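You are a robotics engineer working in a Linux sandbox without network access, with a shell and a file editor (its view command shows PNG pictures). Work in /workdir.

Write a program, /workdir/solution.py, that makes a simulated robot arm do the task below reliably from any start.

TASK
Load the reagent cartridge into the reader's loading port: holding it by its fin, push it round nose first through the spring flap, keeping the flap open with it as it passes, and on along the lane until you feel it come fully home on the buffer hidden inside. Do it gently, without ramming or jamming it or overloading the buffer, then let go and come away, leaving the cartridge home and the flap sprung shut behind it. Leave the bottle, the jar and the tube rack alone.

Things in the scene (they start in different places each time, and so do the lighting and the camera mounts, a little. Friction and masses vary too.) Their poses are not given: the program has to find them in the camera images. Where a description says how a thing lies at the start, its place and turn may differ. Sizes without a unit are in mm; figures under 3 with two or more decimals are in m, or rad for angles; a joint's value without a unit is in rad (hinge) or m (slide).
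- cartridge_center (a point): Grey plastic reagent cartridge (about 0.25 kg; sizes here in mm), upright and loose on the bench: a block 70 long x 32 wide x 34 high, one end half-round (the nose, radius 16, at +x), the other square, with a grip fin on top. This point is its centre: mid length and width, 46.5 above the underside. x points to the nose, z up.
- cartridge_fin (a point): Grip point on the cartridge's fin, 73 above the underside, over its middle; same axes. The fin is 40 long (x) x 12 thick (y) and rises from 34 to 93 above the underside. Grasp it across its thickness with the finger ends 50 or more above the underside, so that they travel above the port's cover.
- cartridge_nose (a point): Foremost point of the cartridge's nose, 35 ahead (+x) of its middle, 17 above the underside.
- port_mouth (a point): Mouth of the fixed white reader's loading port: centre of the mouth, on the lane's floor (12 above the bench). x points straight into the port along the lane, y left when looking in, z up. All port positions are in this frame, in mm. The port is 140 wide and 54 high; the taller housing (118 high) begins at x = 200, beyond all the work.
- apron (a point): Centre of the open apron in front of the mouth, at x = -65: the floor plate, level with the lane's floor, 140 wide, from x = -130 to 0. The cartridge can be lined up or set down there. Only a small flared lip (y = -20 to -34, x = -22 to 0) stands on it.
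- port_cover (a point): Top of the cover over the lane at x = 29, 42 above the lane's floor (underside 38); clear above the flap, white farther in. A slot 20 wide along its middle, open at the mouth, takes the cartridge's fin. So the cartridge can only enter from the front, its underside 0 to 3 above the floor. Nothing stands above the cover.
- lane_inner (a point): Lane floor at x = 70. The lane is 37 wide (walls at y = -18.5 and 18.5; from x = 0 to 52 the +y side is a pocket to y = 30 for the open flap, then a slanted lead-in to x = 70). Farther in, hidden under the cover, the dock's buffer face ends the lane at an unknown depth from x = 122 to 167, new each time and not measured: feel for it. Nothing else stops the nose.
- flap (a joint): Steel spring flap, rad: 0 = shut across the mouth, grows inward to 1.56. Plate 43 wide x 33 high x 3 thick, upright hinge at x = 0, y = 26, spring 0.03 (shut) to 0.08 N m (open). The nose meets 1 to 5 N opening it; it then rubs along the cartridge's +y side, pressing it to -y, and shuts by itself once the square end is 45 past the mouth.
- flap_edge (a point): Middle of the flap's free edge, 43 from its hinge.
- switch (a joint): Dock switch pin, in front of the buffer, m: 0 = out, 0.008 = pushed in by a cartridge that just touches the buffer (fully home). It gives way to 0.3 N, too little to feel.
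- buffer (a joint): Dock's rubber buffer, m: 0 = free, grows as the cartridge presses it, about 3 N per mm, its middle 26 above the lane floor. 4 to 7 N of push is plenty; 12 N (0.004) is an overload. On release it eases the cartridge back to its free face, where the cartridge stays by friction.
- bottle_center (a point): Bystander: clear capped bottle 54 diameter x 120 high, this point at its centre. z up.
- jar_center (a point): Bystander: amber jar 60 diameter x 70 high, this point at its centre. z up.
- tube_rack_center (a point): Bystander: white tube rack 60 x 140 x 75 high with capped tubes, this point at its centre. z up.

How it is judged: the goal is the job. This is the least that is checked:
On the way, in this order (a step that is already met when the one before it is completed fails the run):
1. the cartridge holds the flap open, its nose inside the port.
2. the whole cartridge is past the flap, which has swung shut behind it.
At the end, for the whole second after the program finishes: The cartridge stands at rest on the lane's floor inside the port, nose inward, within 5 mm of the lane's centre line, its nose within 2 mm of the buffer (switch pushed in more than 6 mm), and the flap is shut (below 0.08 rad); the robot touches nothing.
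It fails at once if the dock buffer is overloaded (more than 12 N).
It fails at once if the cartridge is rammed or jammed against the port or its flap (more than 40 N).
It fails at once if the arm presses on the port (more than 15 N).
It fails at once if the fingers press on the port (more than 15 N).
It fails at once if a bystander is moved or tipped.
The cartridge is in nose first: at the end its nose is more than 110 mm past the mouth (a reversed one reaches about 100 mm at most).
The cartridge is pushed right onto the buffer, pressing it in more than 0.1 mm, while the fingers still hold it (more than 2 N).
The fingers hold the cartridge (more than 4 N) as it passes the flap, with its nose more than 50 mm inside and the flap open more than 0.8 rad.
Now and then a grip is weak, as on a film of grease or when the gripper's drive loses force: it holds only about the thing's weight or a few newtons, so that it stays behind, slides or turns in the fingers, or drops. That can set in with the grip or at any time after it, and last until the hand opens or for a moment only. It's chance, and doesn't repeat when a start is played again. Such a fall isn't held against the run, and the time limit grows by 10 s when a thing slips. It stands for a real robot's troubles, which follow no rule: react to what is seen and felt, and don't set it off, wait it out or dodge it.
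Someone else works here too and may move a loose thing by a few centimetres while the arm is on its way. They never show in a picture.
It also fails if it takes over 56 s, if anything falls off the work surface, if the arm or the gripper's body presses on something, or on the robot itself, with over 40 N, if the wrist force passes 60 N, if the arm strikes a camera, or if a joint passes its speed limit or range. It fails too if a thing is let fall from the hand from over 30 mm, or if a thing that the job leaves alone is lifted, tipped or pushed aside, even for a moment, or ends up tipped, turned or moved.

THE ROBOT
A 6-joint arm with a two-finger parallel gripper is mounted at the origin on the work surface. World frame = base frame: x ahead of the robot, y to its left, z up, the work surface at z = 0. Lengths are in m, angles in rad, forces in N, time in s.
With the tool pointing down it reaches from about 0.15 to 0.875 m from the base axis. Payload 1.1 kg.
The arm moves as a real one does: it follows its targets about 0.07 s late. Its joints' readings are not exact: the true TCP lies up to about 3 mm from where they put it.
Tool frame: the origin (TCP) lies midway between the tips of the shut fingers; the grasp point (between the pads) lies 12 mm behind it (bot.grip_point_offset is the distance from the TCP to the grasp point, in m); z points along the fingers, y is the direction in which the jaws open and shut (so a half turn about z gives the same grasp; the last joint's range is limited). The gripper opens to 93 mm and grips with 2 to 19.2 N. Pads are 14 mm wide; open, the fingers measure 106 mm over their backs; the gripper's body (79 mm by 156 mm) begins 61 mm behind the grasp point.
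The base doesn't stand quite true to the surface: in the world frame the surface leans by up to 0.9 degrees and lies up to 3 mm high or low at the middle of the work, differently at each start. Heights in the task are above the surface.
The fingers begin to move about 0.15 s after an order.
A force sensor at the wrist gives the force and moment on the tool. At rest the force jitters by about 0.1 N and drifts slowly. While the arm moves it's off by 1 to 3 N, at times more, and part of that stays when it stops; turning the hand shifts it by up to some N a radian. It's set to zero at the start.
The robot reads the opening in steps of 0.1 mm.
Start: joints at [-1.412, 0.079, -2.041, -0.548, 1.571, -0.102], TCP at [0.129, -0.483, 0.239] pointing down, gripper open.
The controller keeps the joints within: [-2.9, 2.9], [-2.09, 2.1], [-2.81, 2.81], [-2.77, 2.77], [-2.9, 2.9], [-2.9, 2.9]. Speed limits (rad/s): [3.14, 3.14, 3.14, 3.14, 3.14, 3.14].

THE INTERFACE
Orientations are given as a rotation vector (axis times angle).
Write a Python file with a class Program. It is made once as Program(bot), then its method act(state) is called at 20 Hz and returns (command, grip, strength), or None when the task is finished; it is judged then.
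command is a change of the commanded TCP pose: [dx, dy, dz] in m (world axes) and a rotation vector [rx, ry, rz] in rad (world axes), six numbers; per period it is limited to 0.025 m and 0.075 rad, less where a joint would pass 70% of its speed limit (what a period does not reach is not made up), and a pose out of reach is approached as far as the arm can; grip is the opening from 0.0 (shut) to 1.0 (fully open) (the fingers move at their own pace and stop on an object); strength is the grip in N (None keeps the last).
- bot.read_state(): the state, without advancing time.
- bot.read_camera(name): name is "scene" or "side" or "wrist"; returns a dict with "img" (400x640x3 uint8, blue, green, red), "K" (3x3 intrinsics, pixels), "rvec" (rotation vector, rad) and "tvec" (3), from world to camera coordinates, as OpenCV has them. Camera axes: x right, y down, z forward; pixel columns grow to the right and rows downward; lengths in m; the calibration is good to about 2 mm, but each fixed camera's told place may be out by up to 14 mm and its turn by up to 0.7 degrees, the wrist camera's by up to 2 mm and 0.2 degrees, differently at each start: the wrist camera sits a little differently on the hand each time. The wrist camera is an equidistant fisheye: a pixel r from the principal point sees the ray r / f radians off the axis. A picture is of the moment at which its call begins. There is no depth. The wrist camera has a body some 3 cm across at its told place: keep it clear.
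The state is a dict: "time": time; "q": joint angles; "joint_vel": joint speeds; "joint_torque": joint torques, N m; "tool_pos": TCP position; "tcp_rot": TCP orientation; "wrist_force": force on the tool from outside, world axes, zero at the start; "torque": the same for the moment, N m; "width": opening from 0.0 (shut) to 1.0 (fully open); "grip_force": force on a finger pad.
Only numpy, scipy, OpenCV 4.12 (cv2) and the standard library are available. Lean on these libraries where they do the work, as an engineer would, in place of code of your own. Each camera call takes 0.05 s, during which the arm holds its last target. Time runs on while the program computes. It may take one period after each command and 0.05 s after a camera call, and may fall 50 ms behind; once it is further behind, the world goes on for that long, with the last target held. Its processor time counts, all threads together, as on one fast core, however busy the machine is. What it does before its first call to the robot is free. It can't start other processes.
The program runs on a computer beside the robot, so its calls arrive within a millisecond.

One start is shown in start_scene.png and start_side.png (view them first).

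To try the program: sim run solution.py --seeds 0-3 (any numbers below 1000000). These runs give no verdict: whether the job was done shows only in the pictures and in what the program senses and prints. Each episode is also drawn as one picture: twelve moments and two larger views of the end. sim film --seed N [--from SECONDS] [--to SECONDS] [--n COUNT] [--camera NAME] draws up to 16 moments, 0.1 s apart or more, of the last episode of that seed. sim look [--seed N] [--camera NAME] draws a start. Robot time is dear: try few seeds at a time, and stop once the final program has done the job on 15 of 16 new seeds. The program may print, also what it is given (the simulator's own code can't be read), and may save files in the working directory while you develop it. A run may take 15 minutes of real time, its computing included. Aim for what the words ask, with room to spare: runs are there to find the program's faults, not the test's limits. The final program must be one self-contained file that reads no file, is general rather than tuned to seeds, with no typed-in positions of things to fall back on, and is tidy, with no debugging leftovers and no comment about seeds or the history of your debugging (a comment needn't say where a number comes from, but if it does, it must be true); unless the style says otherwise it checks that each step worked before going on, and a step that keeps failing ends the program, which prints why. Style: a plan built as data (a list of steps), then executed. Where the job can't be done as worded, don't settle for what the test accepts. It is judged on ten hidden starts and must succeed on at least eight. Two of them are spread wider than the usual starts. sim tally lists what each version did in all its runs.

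View /workdir/start_scene.png

View /workdir/start_side.png

```bash
cd /workdir; ls -la; sim --help; sim run --help; sim look --help; sim film --help; nproc; python3 -V
```

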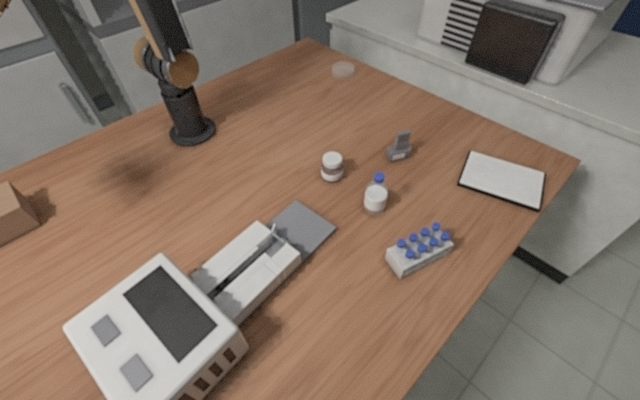

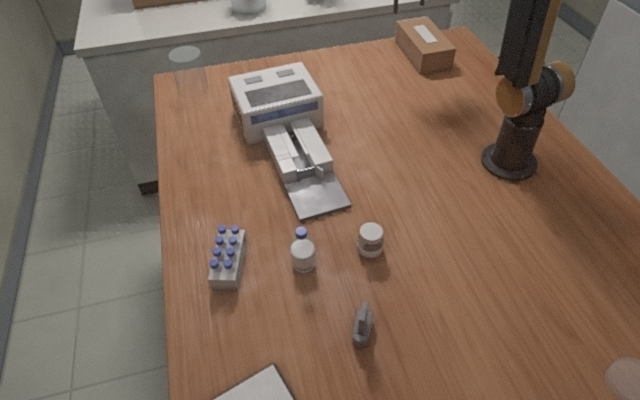

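```text
total 680
drwxr-xr-x  3 agent agent   4096 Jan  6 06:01 .
drwxr-xr-x 23 root  root    4096 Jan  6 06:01 ..
drwxr-xr-x  2 agent agent   4096 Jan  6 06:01 pics
-rw-r--r--  1 agent agent 352101 Jan  1  1970 start_scene.png
-rw-r--r--  1 agent agent 329239 Jan  1  1970 start_side.png
usage: sim [-h] {run,look,film,tally} ...

positional arguments:
  {run,look,film,tally}

options:
  -h, --help            show this help message and exit
usage: sim run [-h] [--seeds SEEDS] [--film] program

positional arguments:
  program

options:
  -h, --help     show this help message and exit
  --seeds SEEDS
  --film
usage: sim look [-h] [--seed SEED] [--camera CAMERA]

options:
  -h, --help       show this help message and exit
  --seed SEED
  --camera CAMERA
usage: sim film [-h] [--seed SEED] [--from START] [--to STOP] [--n N]
                [--camera CAMERA]

options:
  -h, --help       show this help message and exit
  --seed SEED
  --from START
  --to STOP
  --n N
  --camera CAMERA
4
Python 3.13.15
```

```bash
cd /workdir; for s in 0 1 2 3 4 5; do sim look --seed $s; done; sim look --seed 0 --camera wrist; ls -la pics; python3 -c "import matplotlib; print(1)"; pip list 2>/dev/null
```

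```text
picture: /workdir/pics/look_1.png
picture: /workdir/pics/look_2.png
picture: /workdir/pics/look_3.png
picture: /workdir/pics/look_4.png
picture: /workdir/pics/look_5.png
picture: /workdir/pics/look_6.png
picture: /workdir/pics/look_7.png
total 2404
drwxr-xr-x 2 agent agent   4096 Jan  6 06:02 .
drwxr-xr-x 3 agent agent   4096 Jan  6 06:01 ..
-rw-r--r-- 1 agent agent 343091 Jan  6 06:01 look_1.png
-rw-r--r-- 1 agent agent 351644 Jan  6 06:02 look_2.png
-rw-r--r-- 1 agent agent 348427 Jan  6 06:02 look_3.png
-rw-r--r-- 1 agent agent 349849 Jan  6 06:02 look_4.png
-rw-r--r-- 1 agent agent 344942 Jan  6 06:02 look_5.png
-rw-r--r-- 1 agent agent 353997 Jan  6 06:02 look_6.png
-rw-r--r-- 1 agent agent 346668 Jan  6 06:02 look_7.png
Traceback (most recent call last):
  File "<string>", line 1, in <module>
    import matplotlib; print(1)
    ^^^^^^^^^^^^^^^^^
ModuleNotFoundError: No module named 'matplotlib'
```

```bash
cd /workdir; python3 -c "
import cv2,numpy as np
im=[cv2.imread(f'pics/look_{i}.png') for i in range(1,7)]
print(im[0].shape)
cv2.imwrite('m.png',np.vstack([np.hstack(im[i:i+2]) for i in (0,2,4)]))"
```

View /workdir/m.png

View /workdir/pics/look_7.png

```text
(400, 640, 3)
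```

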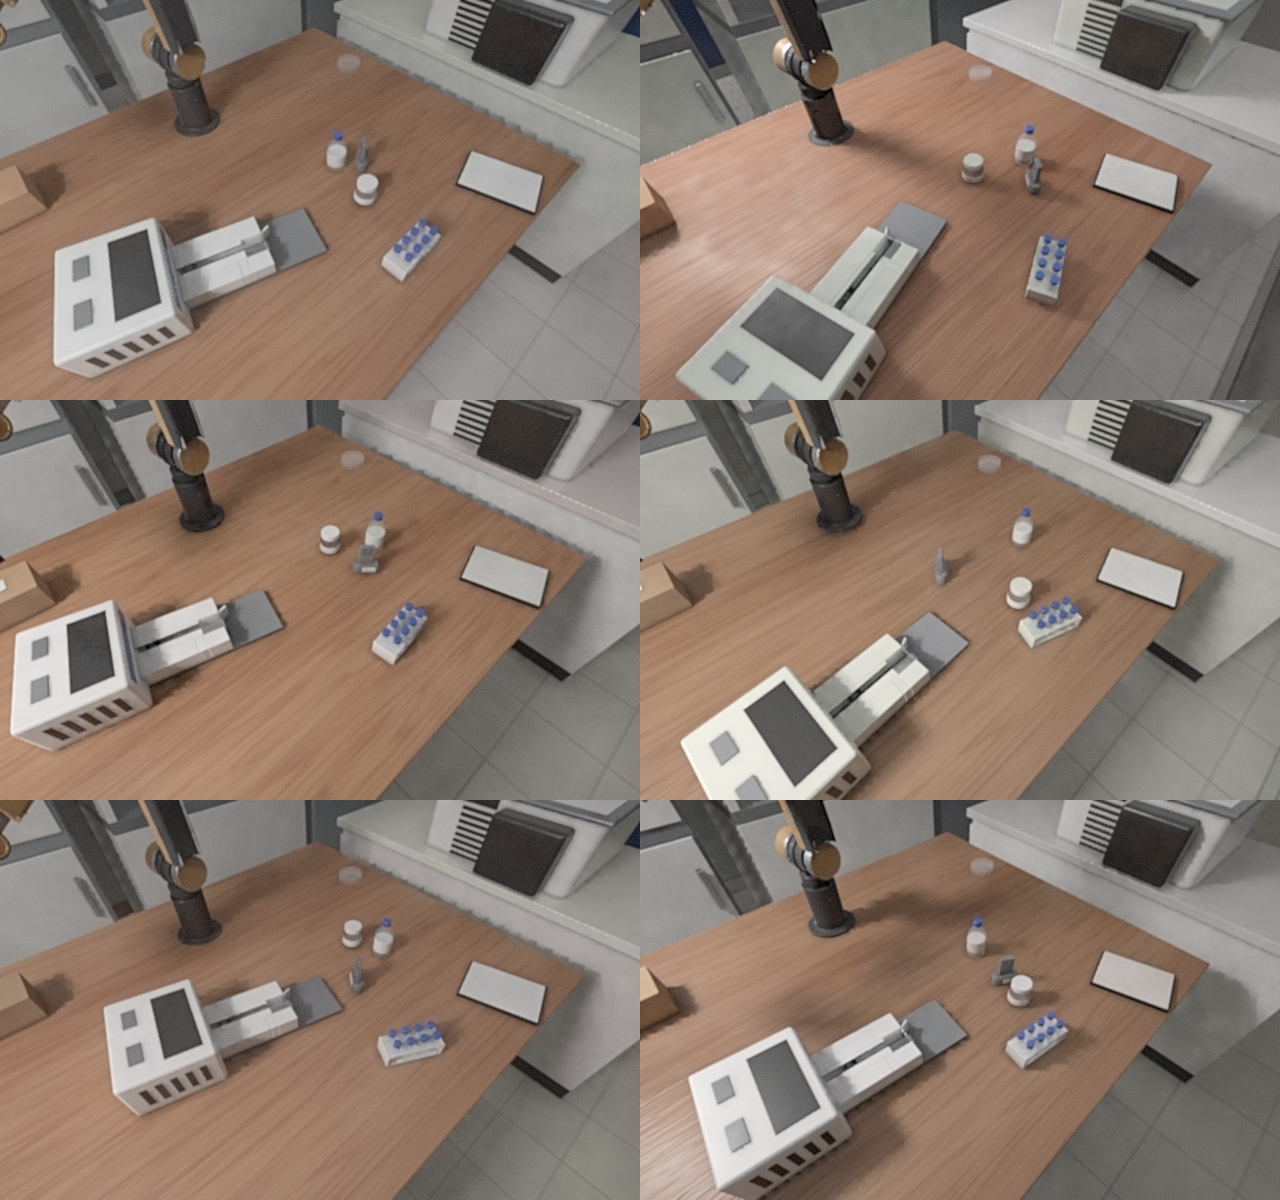

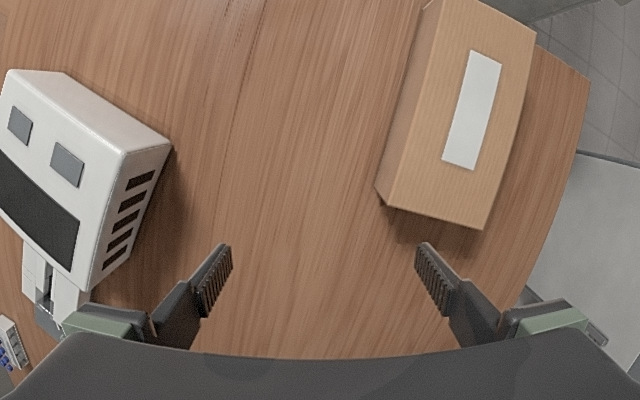

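```bash
cd /workdir; mkdir -p d; cat > probe.py <<'E'
import numpy as np, cv2, pickle, time, os
from scipy.spatial.transform import Rotation as Rot
def down(yaw): return Rot.from_euler('z',yaw)*Rot.from_euler('x',np.pi)
class Program:
    def __init__(s,bot):
        s.bot=bot; s.g=s.run(); s.log=[]
    def snap(s,n):
        c=s.bot.read_camera(n); c['name']=n; c['state']=s.bot.read_state(); s.log.append(c); return c
    def move(s,p,R,v=0.3):
        p=np.array(p,float); p0=s.p.copy(); R0=s.R; rv=(R*R0.inv()).as_rotvec()
        T=max(np.linalg.norm(p-p0)/v,np.linalg.norm(rv)/0.9,0.3)*1.5; n=int(T/0.05)+1
        for i in range(1,n+1):
            u=i/n; u=u*u*(3-2*u)
            pp=p0+u*(p-p0); RR=Rot.from_rotvec(rv*u)*R0
            c=np.r_[pp-s.p,(RR*s.R.inv()).as_rotvec()]; s.p=pp; s.R=RR
            yield c,1.0,None
        for i in range(6): yield np.zeros(6),1.0,None
        st=s.bot.read_state(); print(round(st['time'],2),np.round(st['q'],2),np.round(st['tool_pos']-s.p,4),np.round(st['wrist_force'],2))
    def run(s):
        st=s.bot.read_state(); print(st); s.p=np.array(st['tool_pos']); s.R=Rot.from_rotvec(st['tcp_rot'])
        print(s.R.as_matrix().round(3))
        for n in('scene','side','wrist'):
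            c=s.snap(n); R=Rot.from_rotvec(np.ravel(c['rvec'])); pos=-R.inv().apply(np.ravel(c['tvec'])); print(n,c['K'],pos)
        print('cam in tool',s.R.inv().apply(pos-s.p),(s.R.inv()*R.inv()).as_matrix().round(3))
        R0=s.R
        yield from s.move([0.35,-0.2,0.27],Rot.from_euler('z',0.8)*R0); s.snap('wrist')
        yield from s.move([0.40,0.0,0.25],Rot.from_euler('z',1.4)*R0); s.snap('wrist')
        yield from s.move([0.40,0.2,0.25],Rot.from_euler('z',1.4)*R0); s.snap('wrist');s.snap('scene');s.snap('side')
        pickle.dump(s.log,open('d/probe%d.pkl'%len(os.listdir('d')),'wb'))
    def act(s,st): return next(s.g,None)
E
sim run probe.py --seeds 0; ls d pics
```

```text
seed 0: ran (6.55 s)
  peaks (forces smoothed over 0.04 s; joint_speed as a share of its limit): {'wrist_N': 0.79, 'joint_speed': 0.24}
  printed:
    {'time': 0.0, 'q': array([-1.41229992,  0.07890834, -2.04170192, -0.54762086,  1.57080129,
           -0.10230266]), 'joint_vel': array([ 0.00113601, -0.00481492, -0.00131981, -0.00108125, -0.00236464,
           -0.00024575]), 'joint_torque': array([-2.13281034e-02, -1.23583283e+01,  8.52615509e+00, -1.67144523e+00,
           -3.83051655e-03,  3.96137657e-03]), 'tool_pos': array([ 0.12884385, -0.48245665,  0.23774327]), 'tcp_rot': array([-2.49023774,  1.91280626,  0.0024968 ]), 'wrist_force': array([0., 0., 0.]), 'torque': array([-3.15423371e-05, -4.43810760e-04,  2.68465744e-04]), 'grip_force': 0.0, 'width': 1.0003221649484537}
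    [[ 0.258 -0.966 -0.   ]
     [-0.966 -0.258  0.002]
     [-0.002 -0.    -1.   ]]
    scene [[327.59183102   0.         318.6669644 ]
     [  0.         327.59183102 200.13053085]
     [  0.           0.           1.        ]] [ 0.92818549 -0.31314499  0.71370323]
    side [[474.39143459   0.         322.84661668]
     [  0.         474.39143459 199.13675728]
     [  0.           0.           1.        ]] [0.73211223 0.80686018 0.88989999]
    wrist [[314.2938255    0.         319.22408745]
     [  0.         314.2938255  197.61314595]
     [  0.           0.           1.        ]] [ 0.14600723 -0.54747487  0.37917674]
    cam in tool [ 0.06693656  0.00014975 -0.14157983] [[-0.    -0.966 -0.259]
     [ 1.    -0.     0.   ]
     [-0.    -0.259  0.966]]
    2.3 [-0.65 -0.22 -2.22 -0.42  1.57 -0.14] [ 0.0001 -0.0002  0.0008] [-3.88 -0.46 -0.32]
    3.7 [-0.13 -0.21 -2.26 -0.49  1.57 -0.22] [-0.0001 -0.0004  0.0008] [-5.53 -2.71 -0.1 ]
    5.1 [ 0.35 -0.07 -2.16 -0.51  1.57  0.26] [ 0.     -0.0006  0.0006] [-5.33 -2.99 -0.28]
seed 0 drawn, picture: /workdir/pics/film_1_0.png
1 run
d:
probe0.pkl

pics:
film_1_0.png
look_1.png
look_2.png
look_3.png
look_4.png
look_5.png
look_6.png
look_7.png
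```

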